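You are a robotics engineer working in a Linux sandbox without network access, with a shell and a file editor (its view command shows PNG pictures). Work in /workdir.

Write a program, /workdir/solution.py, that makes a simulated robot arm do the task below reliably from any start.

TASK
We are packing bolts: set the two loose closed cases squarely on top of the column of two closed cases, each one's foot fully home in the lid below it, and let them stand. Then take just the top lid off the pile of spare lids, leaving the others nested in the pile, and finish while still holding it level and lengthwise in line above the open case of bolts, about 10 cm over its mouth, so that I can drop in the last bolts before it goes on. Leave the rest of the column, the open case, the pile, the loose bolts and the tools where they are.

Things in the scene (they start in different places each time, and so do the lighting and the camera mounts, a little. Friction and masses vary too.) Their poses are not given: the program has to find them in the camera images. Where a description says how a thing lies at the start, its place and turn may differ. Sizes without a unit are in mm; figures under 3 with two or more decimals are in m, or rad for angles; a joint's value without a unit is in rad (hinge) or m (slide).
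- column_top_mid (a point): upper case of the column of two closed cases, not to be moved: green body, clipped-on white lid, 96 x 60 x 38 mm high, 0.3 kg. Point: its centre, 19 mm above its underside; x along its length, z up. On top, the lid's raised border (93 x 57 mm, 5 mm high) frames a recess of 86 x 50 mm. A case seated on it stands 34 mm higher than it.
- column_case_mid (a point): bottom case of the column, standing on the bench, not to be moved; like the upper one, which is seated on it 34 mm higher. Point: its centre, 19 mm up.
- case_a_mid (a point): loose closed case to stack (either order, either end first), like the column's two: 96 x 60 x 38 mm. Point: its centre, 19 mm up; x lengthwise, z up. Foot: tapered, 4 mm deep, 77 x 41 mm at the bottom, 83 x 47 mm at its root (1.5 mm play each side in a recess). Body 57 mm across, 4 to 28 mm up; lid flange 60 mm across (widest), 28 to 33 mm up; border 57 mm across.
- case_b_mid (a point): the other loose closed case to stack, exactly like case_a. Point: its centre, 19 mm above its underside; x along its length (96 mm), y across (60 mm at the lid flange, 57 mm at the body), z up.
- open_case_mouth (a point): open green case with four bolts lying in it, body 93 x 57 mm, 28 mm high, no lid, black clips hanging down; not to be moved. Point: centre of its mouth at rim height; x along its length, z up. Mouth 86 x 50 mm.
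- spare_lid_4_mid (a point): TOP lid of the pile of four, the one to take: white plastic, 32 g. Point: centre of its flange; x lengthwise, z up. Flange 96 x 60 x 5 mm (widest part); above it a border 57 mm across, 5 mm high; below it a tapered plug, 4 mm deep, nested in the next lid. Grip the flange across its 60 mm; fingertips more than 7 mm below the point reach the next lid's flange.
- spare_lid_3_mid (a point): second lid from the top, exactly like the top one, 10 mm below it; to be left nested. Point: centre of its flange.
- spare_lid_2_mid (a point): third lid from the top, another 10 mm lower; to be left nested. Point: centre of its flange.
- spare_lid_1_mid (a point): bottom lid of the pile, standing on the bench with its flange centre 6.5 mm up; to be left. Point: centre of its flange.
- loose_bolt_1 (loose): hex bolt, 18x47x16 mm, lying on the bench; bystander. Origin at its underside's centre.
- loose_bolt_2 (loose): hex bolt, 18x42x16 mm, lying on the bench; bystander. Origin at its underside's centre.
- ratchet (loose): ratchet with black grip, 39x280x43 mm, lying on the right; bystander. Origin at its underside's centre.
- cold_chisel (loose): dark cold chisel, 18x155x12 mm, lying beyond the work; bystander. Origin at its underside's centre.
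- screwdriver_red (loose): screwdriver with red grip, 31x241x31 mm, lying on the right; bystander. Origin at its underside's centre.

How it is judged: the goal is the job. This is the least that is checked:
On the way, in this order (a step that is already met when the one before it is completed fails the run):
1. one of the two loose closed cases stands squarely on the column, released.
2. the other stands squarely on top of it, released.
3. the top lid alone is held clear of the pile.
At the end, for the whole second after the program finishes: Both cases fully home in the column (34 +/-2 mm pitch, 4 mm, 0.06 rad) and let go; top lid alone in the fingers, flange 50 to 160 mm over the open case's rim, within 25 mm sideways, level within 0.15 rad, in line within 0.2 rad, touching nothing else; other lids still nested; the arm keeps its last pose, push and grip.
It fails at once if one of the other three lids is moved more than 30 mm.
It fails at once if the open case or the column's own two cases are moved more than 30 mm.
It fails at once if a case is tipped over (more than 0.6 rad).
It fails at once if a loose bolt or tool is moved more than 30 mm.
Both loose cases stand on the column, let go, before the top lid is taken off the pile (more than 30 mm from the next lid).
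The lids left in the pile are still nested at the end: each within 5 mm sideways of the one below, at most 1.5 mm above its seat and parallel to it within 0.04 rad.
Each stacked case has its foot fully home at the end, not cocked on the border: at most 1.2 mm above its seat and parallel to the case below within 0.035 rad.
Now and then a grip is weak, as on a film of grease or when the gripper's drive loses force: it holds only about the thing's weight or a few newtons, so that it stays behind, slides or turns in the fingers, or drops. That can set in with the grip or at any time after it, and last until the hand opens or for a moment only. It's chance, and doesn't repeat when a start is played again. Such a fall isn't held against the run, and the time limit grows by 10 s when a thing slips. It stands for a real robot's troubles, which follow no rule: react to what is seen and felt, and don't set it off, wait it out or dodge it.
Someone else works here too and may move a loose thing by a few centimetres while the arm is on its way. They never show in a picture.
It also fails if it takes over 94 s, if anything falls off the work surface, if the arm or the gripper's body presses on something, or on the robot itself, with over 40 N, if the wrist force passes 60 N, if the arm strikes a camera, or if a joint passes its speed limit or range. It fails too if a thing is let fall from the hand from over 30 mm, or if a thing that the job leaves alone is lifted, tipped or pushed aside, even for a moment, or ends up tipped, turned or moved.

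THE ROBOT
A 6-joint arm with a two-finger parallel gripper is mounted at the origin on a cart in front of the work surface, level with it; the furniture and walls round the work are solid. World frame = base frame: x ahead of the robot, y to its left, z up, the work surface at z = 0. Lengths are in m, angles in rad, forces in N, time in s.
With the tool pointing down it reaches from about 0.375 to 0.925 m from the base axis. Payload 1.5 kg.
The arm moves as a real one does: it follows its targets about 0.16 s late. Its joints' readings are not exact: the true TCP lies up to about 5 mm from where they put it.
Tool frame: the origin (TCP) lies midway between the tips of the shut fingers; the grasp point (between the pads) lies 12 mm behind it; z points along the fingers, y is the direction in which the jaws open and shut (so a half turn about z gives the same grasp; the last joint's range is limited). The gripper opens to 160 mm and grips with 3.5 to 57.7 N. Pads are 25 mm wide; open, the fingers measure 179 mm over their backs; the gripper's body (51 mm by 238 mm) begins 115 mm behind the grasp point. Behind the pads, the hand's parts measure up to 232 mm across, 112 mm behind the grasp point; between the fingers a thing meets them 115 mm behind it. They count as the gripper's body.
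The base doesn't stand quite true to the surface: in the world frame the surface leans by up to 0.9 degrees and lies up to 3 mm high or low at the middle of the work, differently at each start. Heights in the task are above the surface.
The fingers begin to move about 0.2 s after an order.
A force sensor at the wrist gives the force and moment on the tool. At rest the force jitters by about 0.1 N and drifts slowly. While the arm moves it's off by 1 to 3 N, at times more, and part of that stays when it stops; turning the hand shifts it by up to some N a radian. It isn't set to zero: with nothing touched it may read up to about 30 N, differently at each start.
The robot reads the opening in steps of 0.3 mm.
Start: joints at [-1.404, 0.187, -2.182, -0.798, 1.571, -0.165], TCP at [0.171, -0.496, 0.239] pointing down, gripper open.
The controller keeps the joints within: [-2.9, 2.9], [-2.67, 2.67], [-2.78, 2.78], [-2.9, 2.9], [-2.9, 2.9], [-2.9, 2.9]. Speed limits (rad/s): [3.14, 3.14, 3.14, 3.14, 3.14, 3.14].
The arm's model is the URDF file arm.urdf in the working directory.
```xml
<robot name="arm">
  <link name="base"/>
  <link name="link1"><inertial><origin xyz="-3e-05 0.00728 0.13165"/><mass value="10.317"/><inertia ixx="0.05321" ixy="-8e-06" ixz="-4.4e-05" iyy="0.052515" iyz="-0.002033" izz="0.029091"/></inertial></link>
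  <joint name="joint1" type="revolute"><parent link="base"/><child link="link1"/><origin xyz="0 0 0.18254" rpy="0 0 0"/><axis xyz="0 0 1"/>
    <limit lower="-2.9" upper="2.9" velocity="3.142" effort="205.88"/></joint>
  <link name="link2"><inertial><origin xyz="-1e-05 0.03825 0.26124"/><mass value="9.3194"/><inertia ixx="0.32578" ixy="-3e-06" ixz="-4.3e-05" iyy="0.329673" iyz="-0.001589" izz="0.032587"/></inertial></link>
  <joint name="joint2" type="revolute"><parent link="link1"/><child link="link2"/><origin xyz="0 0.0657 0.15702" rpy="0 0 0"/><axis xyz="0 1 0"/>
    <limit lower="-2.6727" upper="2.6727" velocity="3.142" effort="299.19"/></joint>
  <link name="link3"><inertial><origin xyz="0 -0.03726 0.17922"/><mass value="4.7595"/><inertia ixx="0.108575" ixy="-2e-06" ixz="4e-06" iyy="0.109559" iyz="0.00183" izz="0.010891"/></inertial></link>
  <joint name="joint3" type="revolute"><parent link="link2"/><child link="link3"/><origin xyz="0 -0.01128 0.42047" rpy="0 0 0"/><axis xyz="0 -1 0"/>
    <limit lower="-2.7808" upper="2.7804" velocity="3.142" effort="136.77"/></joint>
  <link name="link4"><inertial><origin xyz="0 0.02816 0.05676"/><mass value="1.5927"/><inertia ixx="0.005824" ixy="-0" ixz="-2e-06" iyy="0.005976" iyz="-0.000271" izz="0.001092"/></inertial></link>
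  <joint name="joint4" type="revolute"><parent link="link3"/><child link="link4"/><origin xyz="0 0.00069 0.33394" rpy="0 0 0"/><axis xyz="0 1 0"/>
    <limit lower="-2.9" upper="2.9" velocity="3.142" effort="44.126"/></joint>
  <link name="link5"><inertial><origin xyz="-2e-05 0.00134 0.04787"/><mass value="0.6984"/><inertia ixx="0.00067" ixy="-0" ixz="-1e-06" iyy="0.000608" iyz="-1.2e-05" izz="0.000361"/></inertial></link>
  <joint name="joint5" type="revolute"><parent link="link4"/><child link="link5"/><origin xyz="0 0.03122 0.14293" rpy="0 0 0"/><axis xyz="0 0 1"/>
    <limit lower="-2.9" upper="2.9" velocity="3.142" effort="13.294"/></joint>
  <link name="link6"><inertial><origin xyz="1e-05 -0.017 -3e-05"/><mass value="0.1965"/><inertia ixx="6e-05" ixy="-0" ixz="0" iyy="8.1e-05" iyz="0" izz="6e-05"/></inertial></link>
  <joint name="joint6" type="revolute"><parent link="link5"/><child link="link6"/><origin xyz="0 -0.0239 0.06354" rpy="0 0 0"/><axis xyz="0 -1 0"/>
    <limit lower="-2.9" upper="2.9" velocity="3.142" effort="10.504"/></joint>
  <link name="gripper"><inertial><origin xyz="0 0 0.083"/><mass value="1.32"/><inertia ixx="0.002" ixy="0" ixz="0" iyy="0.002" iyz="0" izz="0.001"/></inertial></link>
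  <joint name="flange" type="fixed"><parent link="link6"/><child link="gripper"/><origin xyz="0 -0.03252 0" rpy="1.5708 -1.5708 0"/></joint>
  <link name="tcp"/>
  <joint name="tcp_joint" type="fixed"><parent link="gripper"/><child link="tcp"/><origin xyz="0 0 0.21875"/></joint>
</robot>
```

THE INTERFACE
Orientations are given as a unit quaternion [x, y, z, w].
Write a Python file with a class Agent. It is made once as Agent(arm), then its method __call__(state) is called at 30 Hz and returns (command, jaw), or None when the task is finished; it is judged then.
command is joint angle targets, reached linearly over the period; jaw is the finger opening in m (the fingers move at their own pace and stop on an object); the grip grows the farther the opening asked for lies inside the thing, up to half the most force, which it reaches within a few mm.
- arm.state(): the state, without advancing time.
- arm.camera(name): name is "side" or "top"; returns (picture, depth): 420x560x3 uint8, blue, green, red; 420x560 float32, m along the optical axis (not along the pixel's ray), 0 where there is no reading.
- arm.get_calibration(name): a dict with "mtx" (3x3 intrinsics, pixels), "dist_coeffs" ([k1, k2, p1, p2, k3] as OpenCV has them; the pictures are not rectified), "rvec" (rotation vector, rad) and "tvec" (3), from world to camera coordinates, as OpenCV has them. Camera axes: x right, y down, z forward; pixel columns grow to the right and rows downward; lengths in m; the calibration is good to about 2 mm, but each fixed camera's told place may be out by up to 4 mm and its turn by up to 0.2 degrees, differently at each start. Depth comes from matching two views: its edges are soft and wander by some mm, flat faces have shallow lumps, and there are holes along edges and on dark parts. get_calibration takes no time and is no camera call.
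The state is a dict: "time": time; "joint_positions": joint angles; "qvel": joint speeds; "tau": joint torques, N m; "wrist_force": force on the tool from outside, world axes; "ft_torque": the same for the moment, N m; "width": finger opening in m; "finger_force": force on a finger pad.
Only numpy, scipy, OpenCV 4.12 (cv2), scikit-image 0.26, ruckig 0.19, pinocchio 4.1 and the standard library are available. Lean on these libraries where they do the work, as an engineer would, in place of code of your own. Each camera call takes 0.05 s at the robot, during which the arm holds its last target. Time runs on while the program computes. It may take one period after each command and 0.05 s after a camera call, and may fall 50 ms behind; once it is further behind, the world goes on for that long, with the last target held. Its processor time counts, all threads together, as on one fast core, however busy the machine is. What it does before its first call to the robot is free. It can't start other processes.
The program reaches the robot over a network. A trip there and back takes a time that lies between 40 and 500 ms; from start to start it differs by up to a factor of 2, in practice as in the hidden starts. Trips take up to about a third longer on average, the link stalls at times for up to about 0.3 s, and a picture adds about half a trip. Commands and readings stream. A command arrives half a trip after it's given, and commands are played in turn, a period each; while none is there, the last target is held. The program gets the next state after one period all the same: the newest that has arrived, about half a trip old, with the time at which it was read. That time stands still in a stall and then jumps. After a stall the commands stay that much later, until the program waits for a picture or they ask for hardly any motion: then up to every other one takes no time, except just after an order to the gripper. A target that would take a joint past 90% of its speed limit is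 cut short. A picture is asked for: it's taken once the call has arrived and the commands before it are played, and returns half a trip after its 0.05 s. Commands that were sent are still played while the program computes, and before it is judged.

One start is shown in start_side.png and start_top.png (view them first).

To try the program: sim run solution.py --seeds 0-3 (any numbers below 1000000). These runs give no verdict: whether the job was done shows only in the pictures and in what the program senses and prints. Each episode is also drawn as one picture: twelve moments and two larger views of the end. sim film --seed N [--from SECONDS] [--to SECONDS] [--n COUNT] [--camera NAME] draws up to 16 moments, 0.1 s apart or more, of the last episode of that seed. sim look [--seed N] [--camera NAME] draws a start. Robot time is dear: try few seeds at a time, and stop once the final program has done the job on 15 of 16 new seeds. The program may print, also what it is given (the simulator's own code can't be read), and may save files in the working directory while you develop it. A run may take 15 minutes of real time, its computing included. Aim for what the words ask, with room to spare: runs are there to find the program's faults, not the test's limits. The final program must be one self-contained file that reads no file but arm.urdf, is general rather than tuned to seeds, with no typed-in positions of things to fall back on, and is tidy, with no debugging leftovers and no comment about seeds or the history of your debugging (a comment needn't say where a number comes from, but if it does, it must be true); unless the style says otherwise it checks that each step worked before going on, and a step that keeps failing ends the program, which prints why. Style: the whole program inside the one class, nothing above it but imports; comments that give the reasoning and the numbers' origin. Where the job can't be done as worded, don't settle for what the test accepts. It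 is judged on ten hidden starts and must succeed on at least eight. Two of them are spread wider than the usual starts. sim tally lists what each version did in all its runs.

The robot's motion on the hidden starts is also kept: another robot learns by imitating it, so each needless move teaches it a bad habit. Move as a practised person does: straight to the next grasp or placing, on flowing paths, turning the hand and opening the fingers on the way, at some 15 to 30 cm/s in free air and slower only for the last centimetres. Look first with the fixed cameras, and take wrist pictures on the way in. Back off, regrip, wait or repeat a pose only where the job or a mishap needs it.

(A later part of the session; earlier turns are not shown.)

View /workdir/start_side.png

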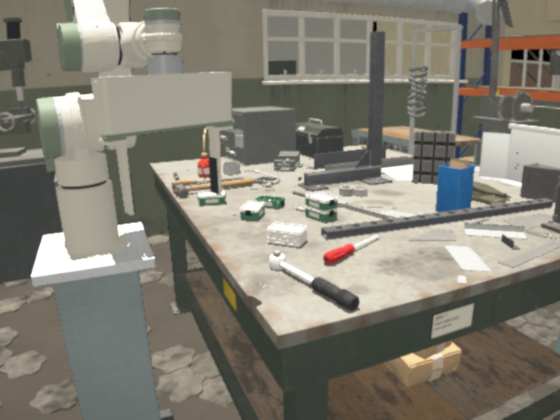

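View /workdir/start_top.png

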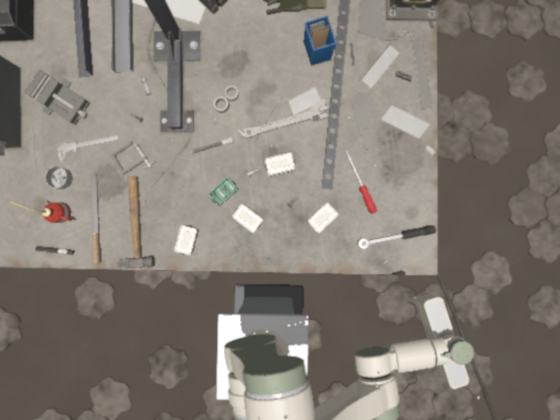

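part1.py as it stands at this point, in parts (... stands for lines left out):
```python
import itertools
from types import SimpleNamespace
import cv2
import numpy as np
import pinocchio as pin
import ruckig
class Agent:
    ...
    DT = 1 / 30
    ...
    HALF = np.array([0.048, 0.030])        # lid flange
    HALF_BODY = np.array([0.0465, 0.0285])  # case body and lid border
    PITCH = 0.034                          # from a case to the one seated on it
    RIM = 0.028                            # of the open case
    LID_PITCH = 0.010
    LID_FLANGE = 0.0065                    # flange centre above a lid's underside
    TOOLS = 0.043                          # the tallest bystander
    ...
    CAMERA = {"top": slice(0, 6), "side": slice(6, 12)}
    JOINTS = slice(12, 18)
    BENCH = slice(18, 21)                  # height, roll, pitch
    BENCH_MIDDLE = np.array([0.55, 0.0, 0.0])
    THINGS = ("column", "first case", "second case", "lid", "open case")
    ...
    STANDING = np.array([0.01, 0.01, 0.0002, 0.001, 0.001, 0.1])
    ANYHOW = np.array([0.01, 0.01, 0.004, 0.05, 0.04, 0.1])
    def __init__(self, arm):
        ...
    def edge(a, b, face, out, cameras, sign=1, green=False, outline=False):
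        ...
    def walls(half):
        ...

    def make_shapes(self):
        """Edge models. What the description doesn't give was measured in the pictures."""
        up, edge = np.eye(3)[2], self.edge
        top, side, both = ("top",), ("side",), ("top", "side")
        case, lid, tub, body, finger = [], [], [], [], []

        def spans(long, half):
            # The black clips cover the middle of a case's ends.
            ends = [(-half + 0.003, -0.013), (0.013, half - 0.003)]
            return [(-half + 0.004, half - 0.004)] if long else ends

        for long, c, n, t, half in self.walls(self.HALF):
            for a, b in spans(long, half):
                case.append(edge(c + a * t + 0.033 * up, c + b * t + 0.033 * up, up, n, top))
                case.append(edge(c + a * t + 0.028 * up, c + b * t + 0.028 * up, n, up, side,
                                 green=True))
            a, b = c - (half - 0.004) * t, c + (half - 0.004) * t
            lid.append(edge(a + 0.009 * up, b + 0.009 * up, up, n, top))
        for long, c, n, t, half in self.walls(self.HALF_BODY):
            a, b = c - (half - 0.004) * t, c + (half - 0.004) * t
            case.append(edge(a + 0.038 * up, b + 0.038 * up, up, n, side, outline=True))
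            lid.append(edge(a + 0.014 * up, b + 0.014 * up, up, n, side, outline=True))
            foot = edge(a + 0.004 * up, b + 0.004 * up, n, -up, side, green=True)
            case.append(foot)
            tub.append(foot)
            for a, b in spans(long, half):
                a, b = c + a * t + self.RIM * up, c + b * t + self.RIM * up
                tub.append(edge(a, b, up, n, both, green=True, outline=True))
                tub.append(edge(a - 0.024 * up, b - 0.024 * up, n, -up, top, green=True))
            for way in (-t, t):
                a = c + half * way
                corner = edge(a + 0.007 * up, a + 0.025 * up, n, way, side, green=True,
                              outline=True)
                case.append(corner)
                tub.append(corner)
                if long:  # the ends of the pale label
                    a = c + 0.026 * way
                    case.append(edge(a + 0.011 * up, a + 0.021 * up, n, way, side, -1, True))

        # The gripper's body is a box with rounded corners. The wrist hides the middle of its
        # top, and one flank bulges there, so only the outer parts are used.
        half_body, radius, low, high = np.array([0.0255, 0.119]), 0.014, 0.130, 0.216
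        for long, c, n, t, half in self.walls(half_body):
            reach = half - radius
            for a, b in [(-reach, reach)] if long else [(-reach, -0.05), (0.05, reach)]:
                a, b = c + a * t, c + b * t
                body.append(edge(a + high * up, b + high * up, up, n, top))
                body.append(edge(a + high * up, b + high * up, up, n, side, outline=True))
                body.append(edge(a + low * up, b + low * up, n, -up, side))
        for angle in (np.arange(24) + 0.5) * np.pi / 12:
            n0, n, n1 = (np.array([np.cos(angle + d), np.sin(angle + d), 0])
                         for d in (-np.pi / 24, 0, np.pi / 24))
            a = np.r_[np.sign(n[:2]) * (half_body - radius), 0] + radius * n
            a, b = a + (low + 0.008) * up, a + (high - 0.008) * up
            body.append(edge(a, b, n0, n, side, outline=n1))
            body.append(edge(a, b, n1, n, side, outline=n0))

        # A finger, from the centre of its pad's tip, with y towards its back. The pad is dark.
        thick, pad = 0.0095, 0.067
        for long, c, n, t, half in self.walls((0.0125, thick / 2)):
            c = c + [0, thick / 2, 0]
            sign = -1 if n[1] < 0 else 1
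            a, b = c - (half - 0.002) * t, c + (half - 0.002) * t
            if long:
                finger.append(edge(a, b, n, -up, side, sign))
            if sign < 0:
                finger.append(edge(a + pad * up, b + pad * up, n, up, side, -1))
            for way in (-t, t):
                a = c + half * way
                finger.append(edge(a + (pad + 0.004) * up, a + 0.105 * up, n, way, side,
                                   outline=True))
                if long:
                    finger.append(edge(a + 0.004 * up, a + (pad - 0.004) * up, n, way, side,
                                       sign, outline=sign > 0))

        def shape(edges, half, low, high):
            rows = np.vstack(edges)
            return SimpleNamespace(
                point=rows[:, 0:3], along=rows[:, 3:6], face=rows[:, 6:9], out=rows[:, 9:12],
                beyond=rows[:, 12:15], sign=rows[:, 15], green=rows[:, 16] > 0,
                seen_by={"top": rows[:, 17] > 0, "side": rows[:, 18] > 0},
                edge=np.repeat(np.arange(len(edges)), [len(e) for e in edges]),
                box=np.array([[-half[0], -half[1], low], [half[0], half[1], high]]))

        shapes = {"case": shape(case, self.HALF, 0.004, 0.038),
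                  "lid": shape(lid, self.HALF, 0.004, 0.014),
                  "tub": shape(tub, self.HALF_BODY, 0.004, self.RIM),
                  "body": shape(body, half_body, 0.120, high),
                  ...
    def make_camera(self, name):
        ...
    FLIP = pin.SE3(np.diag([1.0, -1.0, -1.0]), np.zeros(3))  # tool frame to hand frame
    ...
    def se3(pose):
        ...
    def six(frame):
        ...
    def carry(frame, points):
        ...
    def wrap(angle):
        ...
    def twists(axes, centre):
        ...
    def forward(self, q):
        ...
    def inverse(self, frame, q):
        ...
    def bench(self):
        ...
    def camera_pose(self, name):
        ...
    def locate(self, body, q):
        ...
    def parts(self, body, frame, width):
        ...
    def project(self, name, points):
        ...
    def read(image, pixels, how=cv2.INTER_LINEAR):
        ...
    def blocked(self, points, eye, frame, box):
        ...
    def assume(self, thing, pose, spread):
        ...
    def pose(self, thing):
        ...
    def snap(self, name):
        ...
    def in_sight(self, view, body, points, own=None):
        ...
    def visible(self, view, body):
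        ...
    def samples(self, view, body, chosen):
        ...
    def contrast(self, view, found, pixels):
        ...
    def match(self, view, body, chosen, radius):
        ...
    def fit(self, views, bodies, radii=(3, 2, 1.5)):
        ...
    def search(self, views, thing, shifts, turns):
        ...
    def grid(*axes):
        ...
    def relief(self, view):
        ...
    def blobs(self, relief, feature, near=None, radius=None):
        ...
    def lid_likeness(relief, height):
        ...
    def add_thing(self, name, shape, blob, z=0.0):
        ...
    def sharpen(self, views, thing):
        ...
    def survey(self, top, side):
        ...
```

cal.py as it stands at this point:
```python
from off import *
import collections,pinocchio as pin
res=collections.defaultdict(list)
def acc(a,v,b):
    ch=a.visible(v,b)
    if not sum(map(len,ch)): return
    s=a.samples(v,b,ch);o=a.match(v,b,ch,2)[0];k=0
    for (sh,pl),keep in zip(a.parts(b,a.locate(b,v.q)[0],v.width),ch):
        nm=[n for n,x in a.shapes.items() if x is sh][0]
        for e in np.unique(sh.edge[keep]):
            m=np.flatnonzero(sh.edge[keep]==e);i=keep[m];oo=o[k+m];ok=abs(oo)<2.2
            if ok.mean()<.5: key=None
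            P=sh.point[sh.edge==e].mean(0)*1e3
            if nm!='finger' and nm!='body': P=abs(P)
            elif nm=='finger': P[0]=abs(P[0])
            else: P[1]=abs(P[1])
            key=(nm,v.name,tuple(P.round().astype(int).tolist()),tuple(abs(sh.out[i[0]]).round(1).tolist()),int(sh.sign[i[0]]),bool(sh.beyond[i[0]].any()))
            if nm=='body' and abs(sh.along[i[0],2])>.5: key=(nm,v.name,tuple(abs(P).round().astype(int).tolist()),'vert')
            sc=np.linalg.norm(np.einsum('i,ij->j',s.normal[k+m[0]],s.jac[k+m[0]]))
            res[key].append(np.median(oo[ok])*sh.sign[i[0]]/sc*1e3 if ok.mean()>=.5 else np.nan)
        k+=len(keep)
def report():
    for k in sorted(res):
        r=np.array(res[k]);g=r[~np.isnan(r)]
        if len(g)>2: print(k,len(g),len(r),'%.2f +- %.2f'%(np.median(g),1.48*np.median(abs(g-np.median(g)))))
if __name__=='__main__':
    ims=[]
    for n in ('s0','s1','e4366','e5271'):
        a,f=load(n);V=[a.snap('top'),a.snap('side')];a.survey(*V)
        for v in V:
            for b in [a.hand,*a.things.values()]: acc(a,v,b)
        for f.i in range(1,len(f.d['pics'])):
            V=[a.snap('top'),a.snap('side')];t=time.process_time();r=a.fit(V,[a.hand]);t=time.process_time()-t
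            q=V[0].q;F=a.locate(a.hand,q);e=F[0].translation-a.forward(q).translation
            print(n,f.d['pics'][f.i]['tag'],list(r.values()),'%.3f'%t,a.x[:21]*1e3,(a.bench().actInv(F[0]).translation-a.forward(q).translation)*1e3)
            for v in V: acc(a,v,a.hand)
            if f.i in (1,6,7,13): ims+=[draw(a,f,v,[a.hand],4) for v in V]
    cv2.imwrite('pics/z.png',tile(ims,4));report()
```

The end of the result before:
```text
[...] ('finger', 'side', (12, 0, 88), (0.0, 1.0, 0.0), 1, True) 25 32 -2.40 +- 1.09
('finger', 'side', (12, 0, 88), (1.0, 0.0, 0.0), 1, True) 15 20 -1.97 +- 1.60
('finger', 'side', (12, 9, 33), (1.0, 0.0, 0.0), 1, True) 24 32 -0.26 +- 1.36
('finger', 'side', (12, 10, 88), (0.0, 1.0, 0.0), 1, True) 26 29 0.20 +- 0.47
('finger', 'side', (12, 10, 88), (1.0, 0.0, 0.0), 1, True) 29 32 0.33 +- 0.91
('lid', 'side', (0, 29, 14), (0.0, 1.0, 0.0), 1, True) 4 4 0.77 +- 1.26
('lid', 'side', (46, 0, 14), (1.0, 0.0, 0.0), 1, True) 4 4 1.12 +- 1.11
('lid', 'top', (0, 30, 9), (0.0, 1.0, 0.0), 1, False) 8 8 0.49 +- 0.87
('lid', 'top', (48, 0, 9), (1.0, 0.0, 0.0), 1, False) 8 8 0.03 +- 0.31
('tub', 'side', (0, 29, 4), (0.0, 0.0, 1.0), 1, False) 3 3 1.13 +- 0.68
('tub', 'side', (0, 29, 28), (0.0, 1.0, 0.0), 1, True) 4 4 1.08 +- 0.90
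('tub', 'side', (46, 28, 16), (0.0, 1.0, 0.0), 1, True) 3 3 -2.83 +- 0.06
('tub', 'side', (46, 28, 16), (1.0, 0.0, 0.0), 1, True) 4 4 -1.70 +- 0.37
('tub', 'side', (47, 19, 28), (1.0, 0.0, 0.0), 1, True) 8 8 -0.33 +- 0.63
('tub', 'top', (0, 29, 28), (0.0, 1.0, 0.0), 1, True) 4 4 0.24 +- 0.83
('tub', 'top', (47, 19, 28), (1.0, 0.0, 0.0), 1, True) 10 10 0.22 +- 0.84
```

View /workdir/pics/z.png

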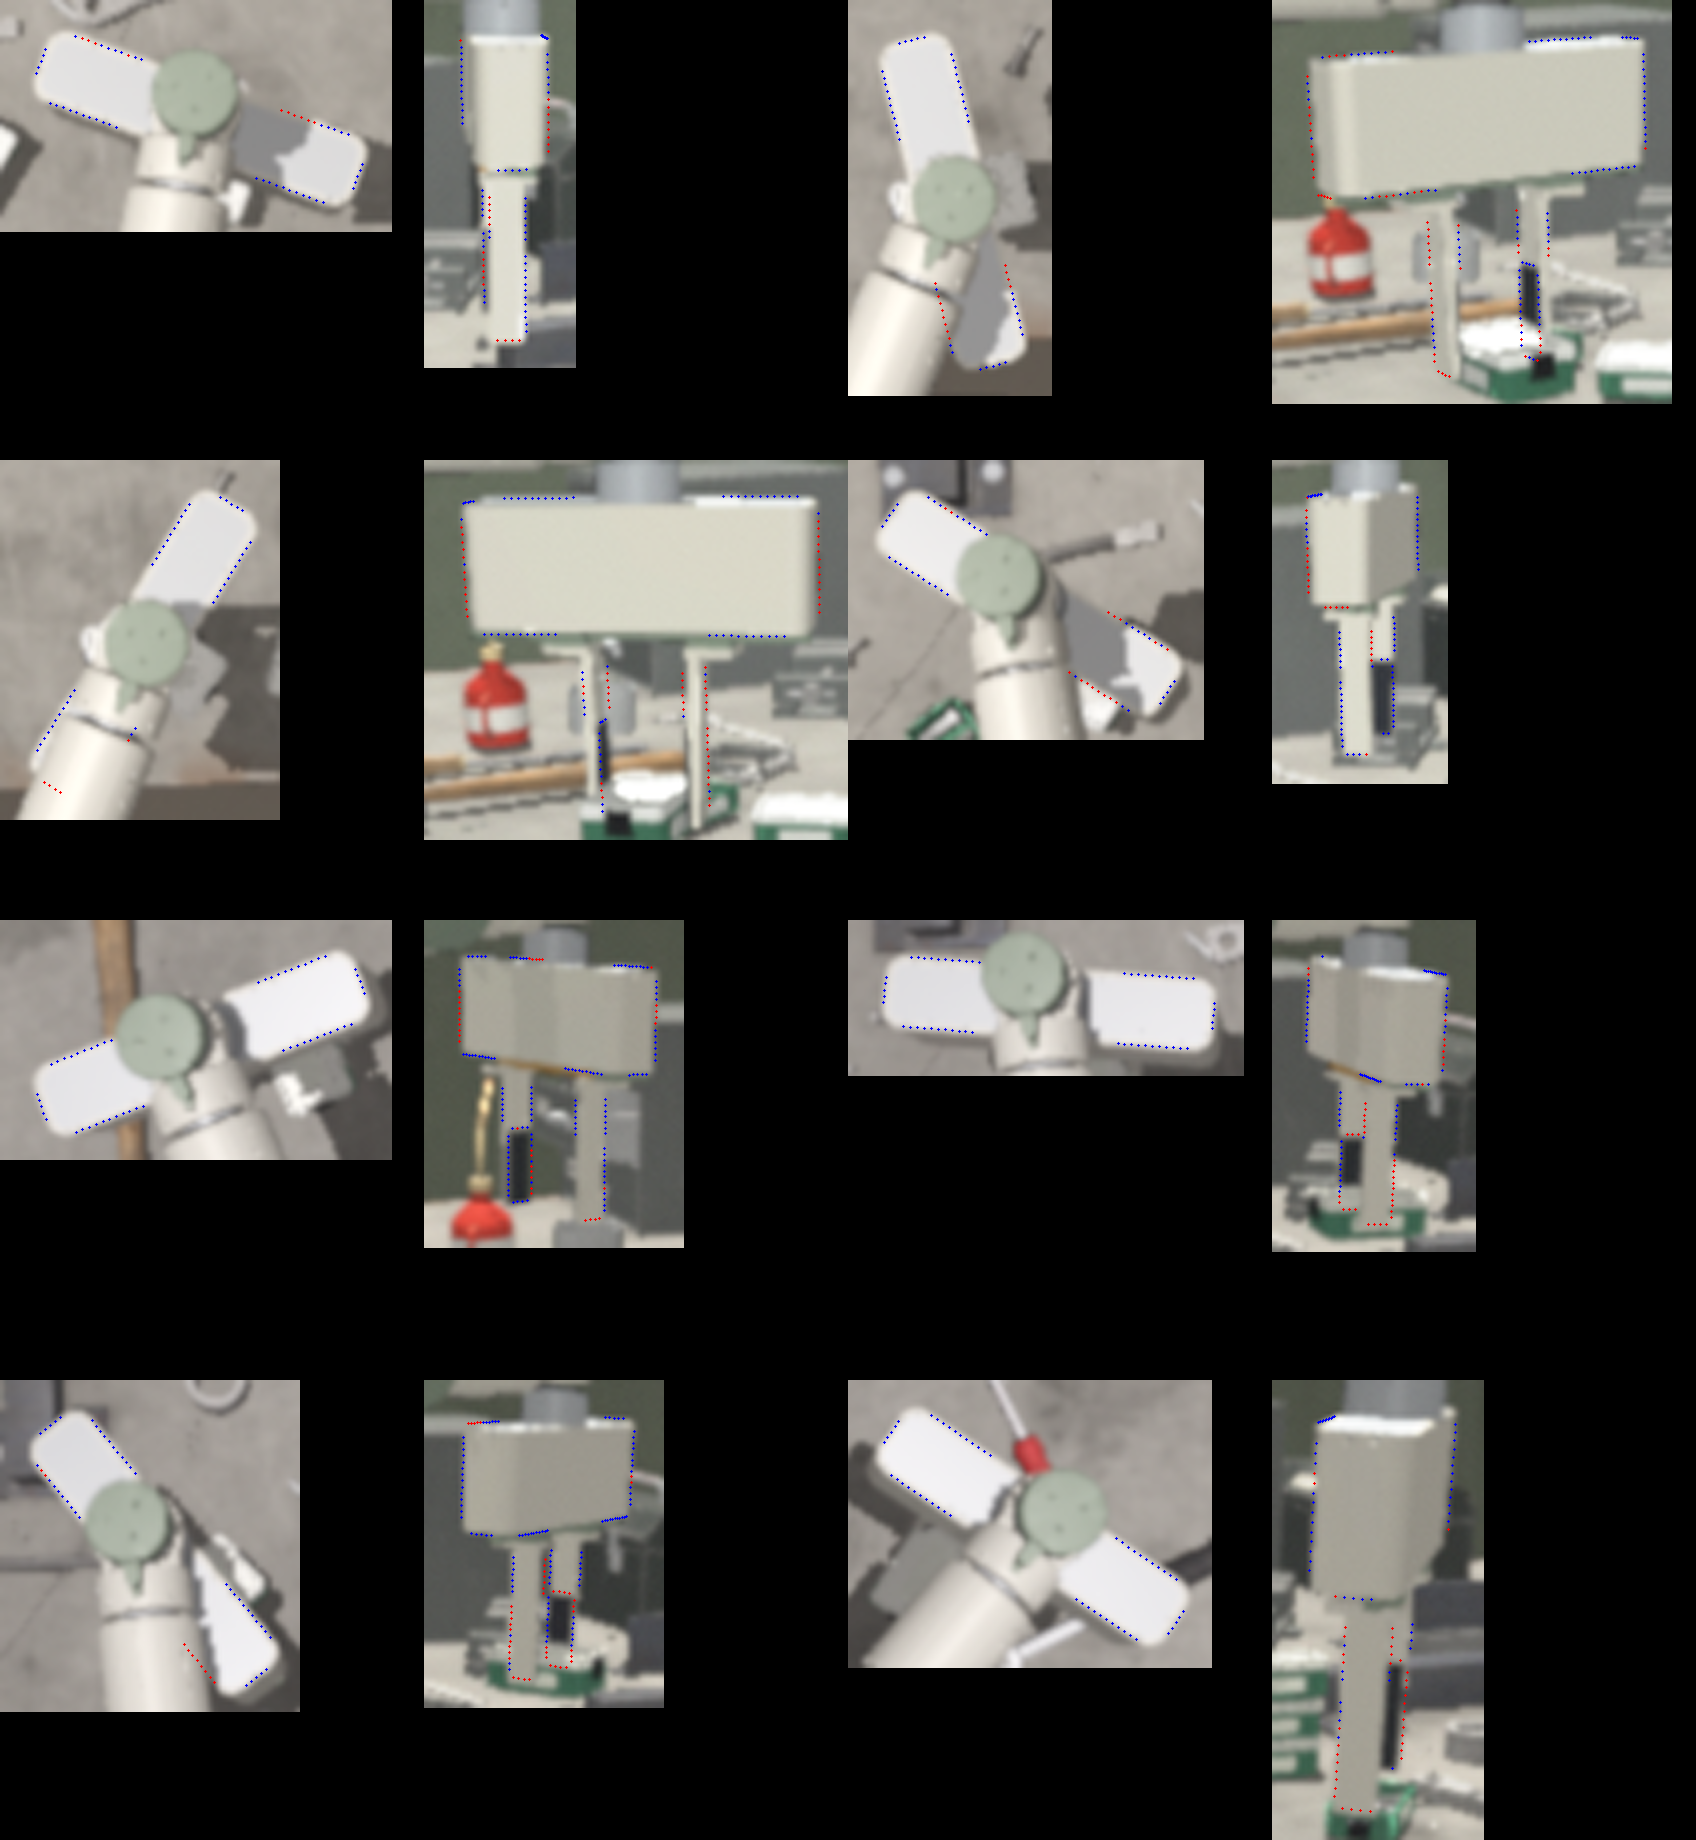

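```bash
cd /workdir; python - <<'E'
s=open('part1.py').read()
a=s.index('        def spans(long, half):');b=s.index('        def shape(edges')
s=s[:a]+'''        def spans(long, half):
            # The black clips cover the middle of a case's ends.
            ends = [(-half + 0.004, -0.013), (0.013, half - 0.004)]
            return [(-half + 0.004, half - 0.004)] if long else ends

        def corners(half, radius, low, high, green=False):
            """Upright lines round a box's rounded corners; two are on the silhouette."""
            for angle in (np.arange(24) + 0.5) * np.pi / 12:
                n0, n, n1 = (np.array([np.cos(angle + d), np.sin(angle + d), 0])
                             for d in (-np.pi / 24, 0, np.pi / 24))
                a = np.r_[np.sign(n[:2]) * (np.array(half) - radius), 0] + radius * n
                for face, beyond in ((n0, n1), (n1, n0)):
                    yield edge(a + low * up, a + high * up, face, n, side, 1, green, beyond)

        for long, c, n, t, half in self.walls(self.HALF):
            for a, b in spans(long, half):
                a, b = c + a * t, c + b * t
                case.append(edge(a + 0.033 * up, b + 0.033 * up, up, n, top))
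                case.append(edge(a + 0.0276 * up, b + 0.0276 * up, n, up, side, green=True))
            a, b = c - (half - 0.004) * t, c + (half - 0.004) * t
            lid.append(edge(a + 0.009 * up, b + 0.009 * up, up, n, top))
            # From the side, white spreads about a millimetre beyond the border's top.
            a, b = a - 0.0005 * n, b - 0.0005 * n
            case.append(edge(a + 0.0387 * up, b + 0.0387 * up, up, n, side, outline=True))
            lid.append(edge(a + 0.0147 * up, b + 0.0147 * up, up, n, side, outline=True))
        for long, c, n, t, half in self.walls(self.HALF_BODY):
            a, b = c - (half - 0.004) * t, c + (half - 0.004) * t
            foot = edge(a + 0.0035 * up, b + 0.0035 * up, n, -up, side, green=True)
            case.append(foot)
            tub += [foot, edge(a + 0.004 * up, b + 0.004 * up, up, n, top, 1, True, -n)]
            for a, b in spans(long, half):
                a, b = c + a * t + self.RIM * up, c + b * t + self.RIM * up
                tub.append(edge(a, b, up, n, both, green=True, outline=True))
            for way in (-t, t) if long else ():  # the ends of the pale label
                a = c + 0.0253 * way
                case.append(edge(a + 0.011 * up, a + 0.021 * up, n, way, side, -1, True))
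        case += corners(self.HALF_BODY - 0.001, 0.003, 0.007, 0.025, True)
        tub += corners(self.HALF_BODY - 0.001, 0.003, 0.007, 0.025, True)

        # The gripper's body is a box with rounded corners. The wrist hides the middle of its
        # top, and one flank bulges there, so only the outer parts are used. Its bright top
        # looks a little larger than its walls.
        half_top, half_body, low, high = (0.0265, 0.1193), (0.0245, 0.1175), 0.1335, 0.2185
        for half_size, cameras in ((half_top, top), (half_body, side)):
            for long, c, n, t, half in self.walls(half_size):
                reach = half - 0.014
                for a, b in [(-reach, reach)] if long else [(-reach, -0.05), (0.05, reach)]:
                    a, b = c + a * t, c + b * t
                    body.append(edge(a + high * up, b + high * up, up, n, cameras,
                                     outline=cameras is side))
                    if cameras is side:
                        body.append(edge(a + low * up, b + low * up, n, -up, side))
        body += corners(half_body, 0.014, low + 0.008, high - 0.008)

        # A finger, from the centre of its pad's tip, with y towards its back. The pad is dark
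        # and stands 2 mm proud of the finger above it.
        thick, pad = 0.0095, 0.067
        for long, c, n, t, half in self.walls((0.0125, thick / 2)):
            c = c + [0, thick / 2, 0]
            sign = -1 if n[1] < 0 else 1
            a, b = c - (half - 0.002) * t, c + (half - 0.002) * t
            if long:
                finger.append(edge(a, b, n, -up, side, sign))
            if sign < 0:
                finger.append(edge(a + pad * up, b + pad * up, n, up, side, -1))
            for way in (-t, t):
                a = c + half * way
                if long:
                    finger.append(edge(a + 0.004 * up, a + (pad - 0.004) * up, n, way, side,
                                       sign, outline=sign > 0))
                a = np.maximum(a, [-1, 0.0025, 0])
                finger.append(edge(a + (pad + 0.004) * up, a + 0.105 * up, n, way, side,
                                   outline=True))

'''+s[b:]
s=s.replace('shape(body, half_body,','shape(body, half_top,')
open('part1.py','w').write(s)
c=open('cal.py').read().replace("nm=='body' and abs(sh.along","nm!='finger' and sh.sign[i[0]]>0 and abs(sh.along");open('cal.py','w').write(c)
E
python cal.py | sed 's/  */ /g'
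```

```text
e4366 h150 [(54, 49), (89, 77)] 0.030 [-1.9 -0.3 -1.6 -0. 1.2 1.5 0.9 2.5 0.8 -1.7 2.1 -1.4 -1.2 1.1 -1.9 0.9 2.4 1.9 1.8 8.8 -1. ] [-1.2 1.5 -3.2]
e4366 h65 [(54, 54), (81, 70)] 0.031 [-1.8 -0.1 -2.2 -0.1 1.3 1.6 0.8 2.9 0.9 -2.2 2.2 -1.4 -1.2 0.9 -2.3 1.2 2.3 1.7 1.4 8.4 -1. ] [-1.8 0.7 -2.8]
e4366 down [(54, 54), (73, 62)] 0.018 [-1.8 -0. -2.8 -0.2 1.4 1.6 0.7 3.3 0.7 -2.4 2.1 -1.4 -1.2 1. -2.8 1.5 2.1 1.7 1.1 8.2 -1.1] [-2.2 0.3 -2.7]
e4366 grip [(54, 54), (68, 56)] 0.030 [-1.8 0.1 -3.1 -0.2 1.4 1.6 0.6 3.7 0.5 -2.3 2.1 -1.5 -1.2 0.9 -3. 1.6 1.9 1.7 1.1 8.3 -1.1] [-2.4 0.3 -2.7]
e4366 lift [(54, 54), (79, 65)] 0.030 [-1.8 0.2 -3.4 -0.3 1.4 1.7 0.6 3.9 0.5 -2.3 2.3 -1.6 -1.2 0.6 -3.3 1.8 1.9 1.8 1. 8.3 -0.9] [-2.3 1.2 -2.8]
e4366 over [(54, 41), (156, 116)] 0.023 [-1.7 0.2 -2.5 -0.3 1.4 1.7 0.5 3.1 0.7 -2.3 2.2 -1.6 -1.1 1.3 -1.9 2.6 1.5 2. 1. 8.3 -0.9] [-1.8 1.7 -1.7]
e4366 turn [(44, 40), (122, 93)] 0.007 [-2. 0. -2.7 -0.2 1.2 1.7 0.6 3. 0.5 -2.3 2.2 -1.5 -1.1 1.2 -2. 3.1 1.5 2. 0.9 8.3 -0.9] [-2. 1.8 -1.7]
e4366 turn [(54, 50), (96, 83)] 0.006 [-2.3 0.1 -2.9 -0.2 1.2 1.8 0.5 3.2 0.1 -2. 2.4 -1.6 -1. 1.5 -2.1 3.3 1. 2. 0.8 8.5 -0.8] [-2.2 1.8 -1.8]
e4366 low [(54, 42), (156, 104)] 0.007 [-2.2 0.1 -2.8 -0.2 1.2 1.8 0.5 3.1 0.1 -2.1 2.3 -1.6 -1. 1.7 -2. 3.4 0.8 2.1 0.7 8.4 -0.8] [-2.3 1.6 -1.7]
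e4366 touch [(54, 42), (156, 107)] 0.007 [-2.2 0.1 -2.7 -0.2 1.2 1.7 0.5 3. 0.1 -2.1 2.4 -1.5 -1. 1.8 -1.9 3.4 0.7 2.2 0.6 8.4 -0.8] [-2.3 1.5 -1.6]
e4366 open [(54, 44), (155, 110)] 0.007 [-2.2 0. -2.6 -0.2 1.2 1.7 0.5 2.9 0. -2.1 2.4 -1.5 -1. 1.8 -1.9 3.4 0.6 2.3 0.6 8.4 -0.8] [-2.3 1.4 -1.5]
e4366 up [(54, 42), (156, 143)] 0.007 [-2.3 0.1 -2.6 -0.2 1.2 1.7 0.5 2.8 0. -2.1 2.4 -1.5 -1. 2.1 -1.7 3.1 0.6 2.4 0.5 8.4 -0.8] [-2. 2. -1.7]
e4366 h [(54, 43), (96, 91)] 0.006 [-2.3 0.4 -2.4 -0.5 1. 2. 0.3 3.1 0.2 -2.2 2.5 -1.9 -0.8 2. -1.2 3.6 0.7 2.2 0.6 8.3 -0.6] [-1.8 0.5 -4.8]
e4366 h [(54, 45), (81, 73)] 0.006 [-2.4 0.3 -2.5 -0.4 1. 1.9 0.4 3. 0.3 -2.2 2.5 -1.8 -0.9 1.9 -1.4 3.6 0.8 2.5 0.6 8.3 -0.6] [-1.6 2.3 -0.6]
e5271 h150 [(53, 53), (156, 149)] 0.030 [ -0.8 1.7 -1.1 1.5 -0.4 -0.6 -0.2 1.4 0.9 3.1 0.1 1. -1.7 0.8 -0.8 0.7 1.2 2.3 0.1 2.8 -10. ] [ 1.1 -0.4 -0.9]
e5271 h65 [(54, 54), (152, 126)] 0.031 [ -0.8 1.9 -1.6 1.5 -0.3 -0.6 -0.3 1.9 0.5 3.1 -0.1 1. -1.8 0.8 -1.3 1.1 1.3 1.9 0. 2.9 -10.1] [-0.1 -0.8 -1. ]
e5271 down [(54, 54), (136, 105)] 0.031 [ -0.9 1.9 -2.2 1.5 -0.4 -0.5 -0.3 2.3 0.1 3.1 -0.3 1. -1.9 1.3 -1.7 1.1 1.2 1.6 -0.3 2.8 -10.2] [-1.1 -1.2 -0.9]
e5271 grip [(54, 54), (134, 102)] 0.030 [ -1. 2. -2.6 1.5 -0.3 -0.5 -0.4 2.5 -0.2 3.2 -0.2 1. -1.9 1.3 -2.1 1.1 1. 1.4 -0.4 2.9 -10.1] [-1.3 -1.4 -0.9]
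e5271 lift [(53, 53), (155, 128)] 0.018 [ -1. 2.1 -2.9 1.4 -0.3 -0.4 -0.5 2.7 -0.4 3.2 -0.2 1. -1.9 1.4 -2.3 1.3 0.8 1.6 -0.6 2.9 -10.1] [-0.2 -1.1 -1.1]
e5271 over [(54, 54), (109, 88)] 0.029 [ -0.7 2. -2.7 1.4 -0.2 -0.5 -0.4 2.7 -0.3 3.2 -0.2 0.9 -1.8 1.4 -2.1 1.4 0.6 1.8 -0.5 2.9 -10. ] [-0.4 -0.9 -3.4]
e5271 turn [(51, 43), (145, 121)] 0.006 [ -0.8 2.1 -3. 1.4 -0.2 -0.5 -0.5 2.5 -0.5 3.2 -0.2 0.9 -1.8 1.5 -2.2 1.8 0.4 2. -0.7 2.9 -10.1] [-0.5 -1. -3.4]
e5271 turn [(53, 50), (156, 130)] 0.006 [ -0.7 2.2 -3. 1.3 -0.2 -0.5 -0.5 2.4 -0.4 3.1 -0.2 0.9 -1.8 1.4 -2.1 2.3 0.6 2. -0.8 2.9 -10. ] [-0.6 -0.9 -3.4]
e5271 low [(54, 54), (110, 85)] 0.006 [-0.6 2.1 -2.9 1.4 -0.1 -0.5 -0.5 2.6 -0.4 3.2 -0.1 0.9 -1.7 1.4 -2. 2.2 0.4 2.1 -0.7 2.9 -9.9] [-0.8 -1. -3.3]
e5271 touch [(54, 54), (110, 83)] 0.006 [-0.5 2.1 -2.8 1.4 -0.1 -0.5 -0.5 2.7 -0.5 3.2 -0. 0.9 -1.7 1.4 -2. 2.2 0.3 2.1 -0.7 2.9 -9.8] [-0.9 -1. -3.3]
e5271 open [(54, 54), (129, 93)] 0.006 [-0.5 2.2 -2.9 1.3 -0.1 -0.5 -0.5 2.7 -0.5 3.2 0.1 0.8 -1.6 1.4 -2. 2.3 0.2 2.2 -0.7 2.9 -9.7] [-1. -1.1 -3.2]
e5271 up [(54, 54), (133, 122)] 0.006 [-0.4 2.2 -2.8 1.3 -0. -0.5 -0.5 2.6 -0.4 3.2 0. 0.9 -1.6 1.3 -2. 2.4 0.3 2.1 -0.7 2.9 -9.8] [-0.1 -0.8 -3.3]
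e5271 h [(54, 54), (90, 63)] 0.006 [-0.8 1.9 -3.7 1.4 -0.1 -0.7 -0.4 1.9 -1. 3.5 0.3 1.2 -1.9 1.2 -3.1 2.6 0.4 2.2 -1.2 3.3 -9.7] [-1.2 1.3 0.1]
e5271 h [(48, 37), (120, 111)] 0.006 [-0.7 2.2 -3.6 1.3 -0. -0.7 -0.5 1.9 -0.9 3.4 0.2 1.2 -1.9 1.2 -2.9 2.9 0.3 2.3 -1.2 3.2 -9.8] [-1.2 -0.3 -1.2]
('body', 'side', (-24, 77, 133), (0.0, 0.0, 1.0), 1, False) 19 19 -0.40 +- 0.52
('body', 'side', (-24, 77, 218), (1.0, 0.0, 0.0), 1, True) 18 18 -0.34 +- 0.90
('body', 'side', (0, 118, 134), (0.0, 0.0, 1.0), 1, False) 28 29 -0.51 +- 0.63
('body', 'side', (0, 118, 218), (0.0, 1.0, 0.0), 1, True) 19 19 0.23 +- 0.68
('body', 'side', (12, 117, 176), 'vert') 3 3 -1.36 +- 0.00
('body', 'side', (16, 116, 176), 'vert') 8 12 0.05 +- 0.26
('body', 'side', (19, 115, 176), 'vert') 9 9 0.37 +- 0.66
('body', 'side', (22, 112, 176), 'vert') 10 10 0.17 +- 0.85
('body', 'side', (23, 109, 176), 'vert') 13 13 -0.08 +- 0.87
('body', 'side', (24, 77, 133), (0.0, 0.0, 1.0), 1, False) 22 22 0.13 +- 0.40
('body', 'side', (24, 77, 218), (1.0, 0.0, 0.0), 1, True) 25 30 0.43 +- 0.80
('body', 'side', (24, 105, 176), 'vert') 17 17 0.26 +- 1.02
('body', 'top', (-27, 78, 218), (1.0, 0.0, 0.0), 1, False) 56 64 0.32 +- 0.32
('body', 'top', (0, 119, 218), (0.0, 1.0, 0.0), 1, False) 61 64 0.49 +- 0.37
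('body', 'top', (27, 78, 218), (1.0, 0.0, 0.0), 1, False) 64 64 0.19 +- 0.25
('case', 'side', (0, 29, 4), (0.0, 0.0, 1.0), 1, False) 10 10 0.49 +- 0.63
('case', 'side', (0, 29, 39), (0.0, 1.0, 0.0), 1, True) 12 12 0.67 +- 0.63
('case', 'side', (0, 30, 28), (0.0, 0.0, 1.0), 1, False) 10 10 0.19 +- 0.71
('case', 'side', (25, 28, 16), (1.0, 0.0, 0.0), -1, False) 20 20 -0.34 +- 1.03
('case', 'side', (43, 27, 16), 'vert') 3 3 0.13 +- 0.25
('case', 'side', (44, 27, 16), 'vert') 6 6 -0.68 +- 0.31
('case', 'side', (45, 25, 16), 'vert') 10 10 -0.47 +- 0.77
('case', 'side', (45, 26, 16), 'vert') 4 4 -0.56 +- 0.06
('case', 'side', (46, 0, 4), (0.0, 0.0, 1.0), 1, False) 5 5 -1.13 +- 0.89
('case', 'side', (47, 0, 39), (1.0, 0.0, 0.0), 1, True) 12 12 0.29 +- 0.49
('case', 'side', (48, 20, 28), (0.0, 0.0, 1.0), 1, False) 12 12 -1.04 +- 0.78
('case', 'top', (0, 30, 33), (0.0, 1.0, 0.0), 1, False) 24 24 0.48 +- 0.50
('case', 'top', (48, 20, 33), (1.0, 0.0, 0.0), 1, False) 48 48 0.24 +- 0.71
('finger', 'side', (0, 0, 0), (0.0, 0.0, 1.0), -1, False) 15 22 -0.26 +- 1.15
('finger', 'side', (0, 0, 67), (0.0, 0.0, 1.0), -1, False) 25 25 -0.06 +- 0.58
('finger', 'side', (0, 10, 0), (0.0, 0.0, 1.0), 1, False) 27 30 0.80 +- 1.35
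('finger', 'side', (12, 0, 33), (1.0, 0.0, 0.0), -1, False) 47 47 -0.53 +- 1.05
('finger', 'side', (12, 2, 88), (0.0, 1.0, 0.0), 1, True) 26 32 -0.86 +- 0.59
('finger', 'side', (12, 2, 88), (1.0, 0.0, 0.0), 1, True) 13 20 -0.42 +- 1.21
('finger', 'side', (12, 9, 33), (1.0, 0.0, 0.0), 1, True) 23 32 -0.02 +- 1.32
('finger', 'side', (12, 10, 88), (0.0, 1.0, 0.0), 1, True) 29 31 0.23 +- 0.44
('finger', 'side', (12, 10, 88), (1.0, 0.0, 0.0), 1, True) 28 32 0.56 +- 0.96
('lid', 'side', (0, 29, 15), (0.0, 1.0, 0.0), 1, True) 4 4 0.43 +- 0.91
('lid', 'side', (47, 0, 15), (1.0, 0.0, 0.0), 1, True) 4 4 0.37 +- 0.86
('lid', 'top', (0, 30, 9), (0.0, 1.0, 0.0), 1, False) 8 8 0.26 +- 0.47
('lid', 'top', (48, 0, 9), (1.0, 0.0, 0.0), 1, False) 8 8 0.11 +- 0.28
('tub', 'side', (0, 29, 4), (0.0, 0.0, 1.0), 1, False) 3 3 0.73 +- 0.04
('tub', 'side', (0, 29, 28), (0.0, 1.0, 0.0), 1, True) 4 4 1.01 +- 0.66
('tub', 'side', (44, 27, 16), 'vert') 3 3 -0.74 +- 0.04
('tub', 'side', (46, 19, 28), (1.0, 0.0, 0.0), 1, True) 8 8 -0.43 +- 0.66
('tub', 'top', (0, 29, 4), (0.0, 1.0, 0.0), 1, True) 4 4 -0.14 +- 0.38
('tub', 'top', (0, 29, 28), (0.0, 1.0, 0.0), 1, True) 4 4 -0.03 +- 0.12
('tub', 'top', (46, 0, 4), (1.0, 0.0, 0.0), 1, True) 3 3 -0.63 +- 0.90
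('tub', 'top', (46, 19, 28), (1.0, 0.0, 0.0), 1, True) 10 10 0.20 +- 0.72
```

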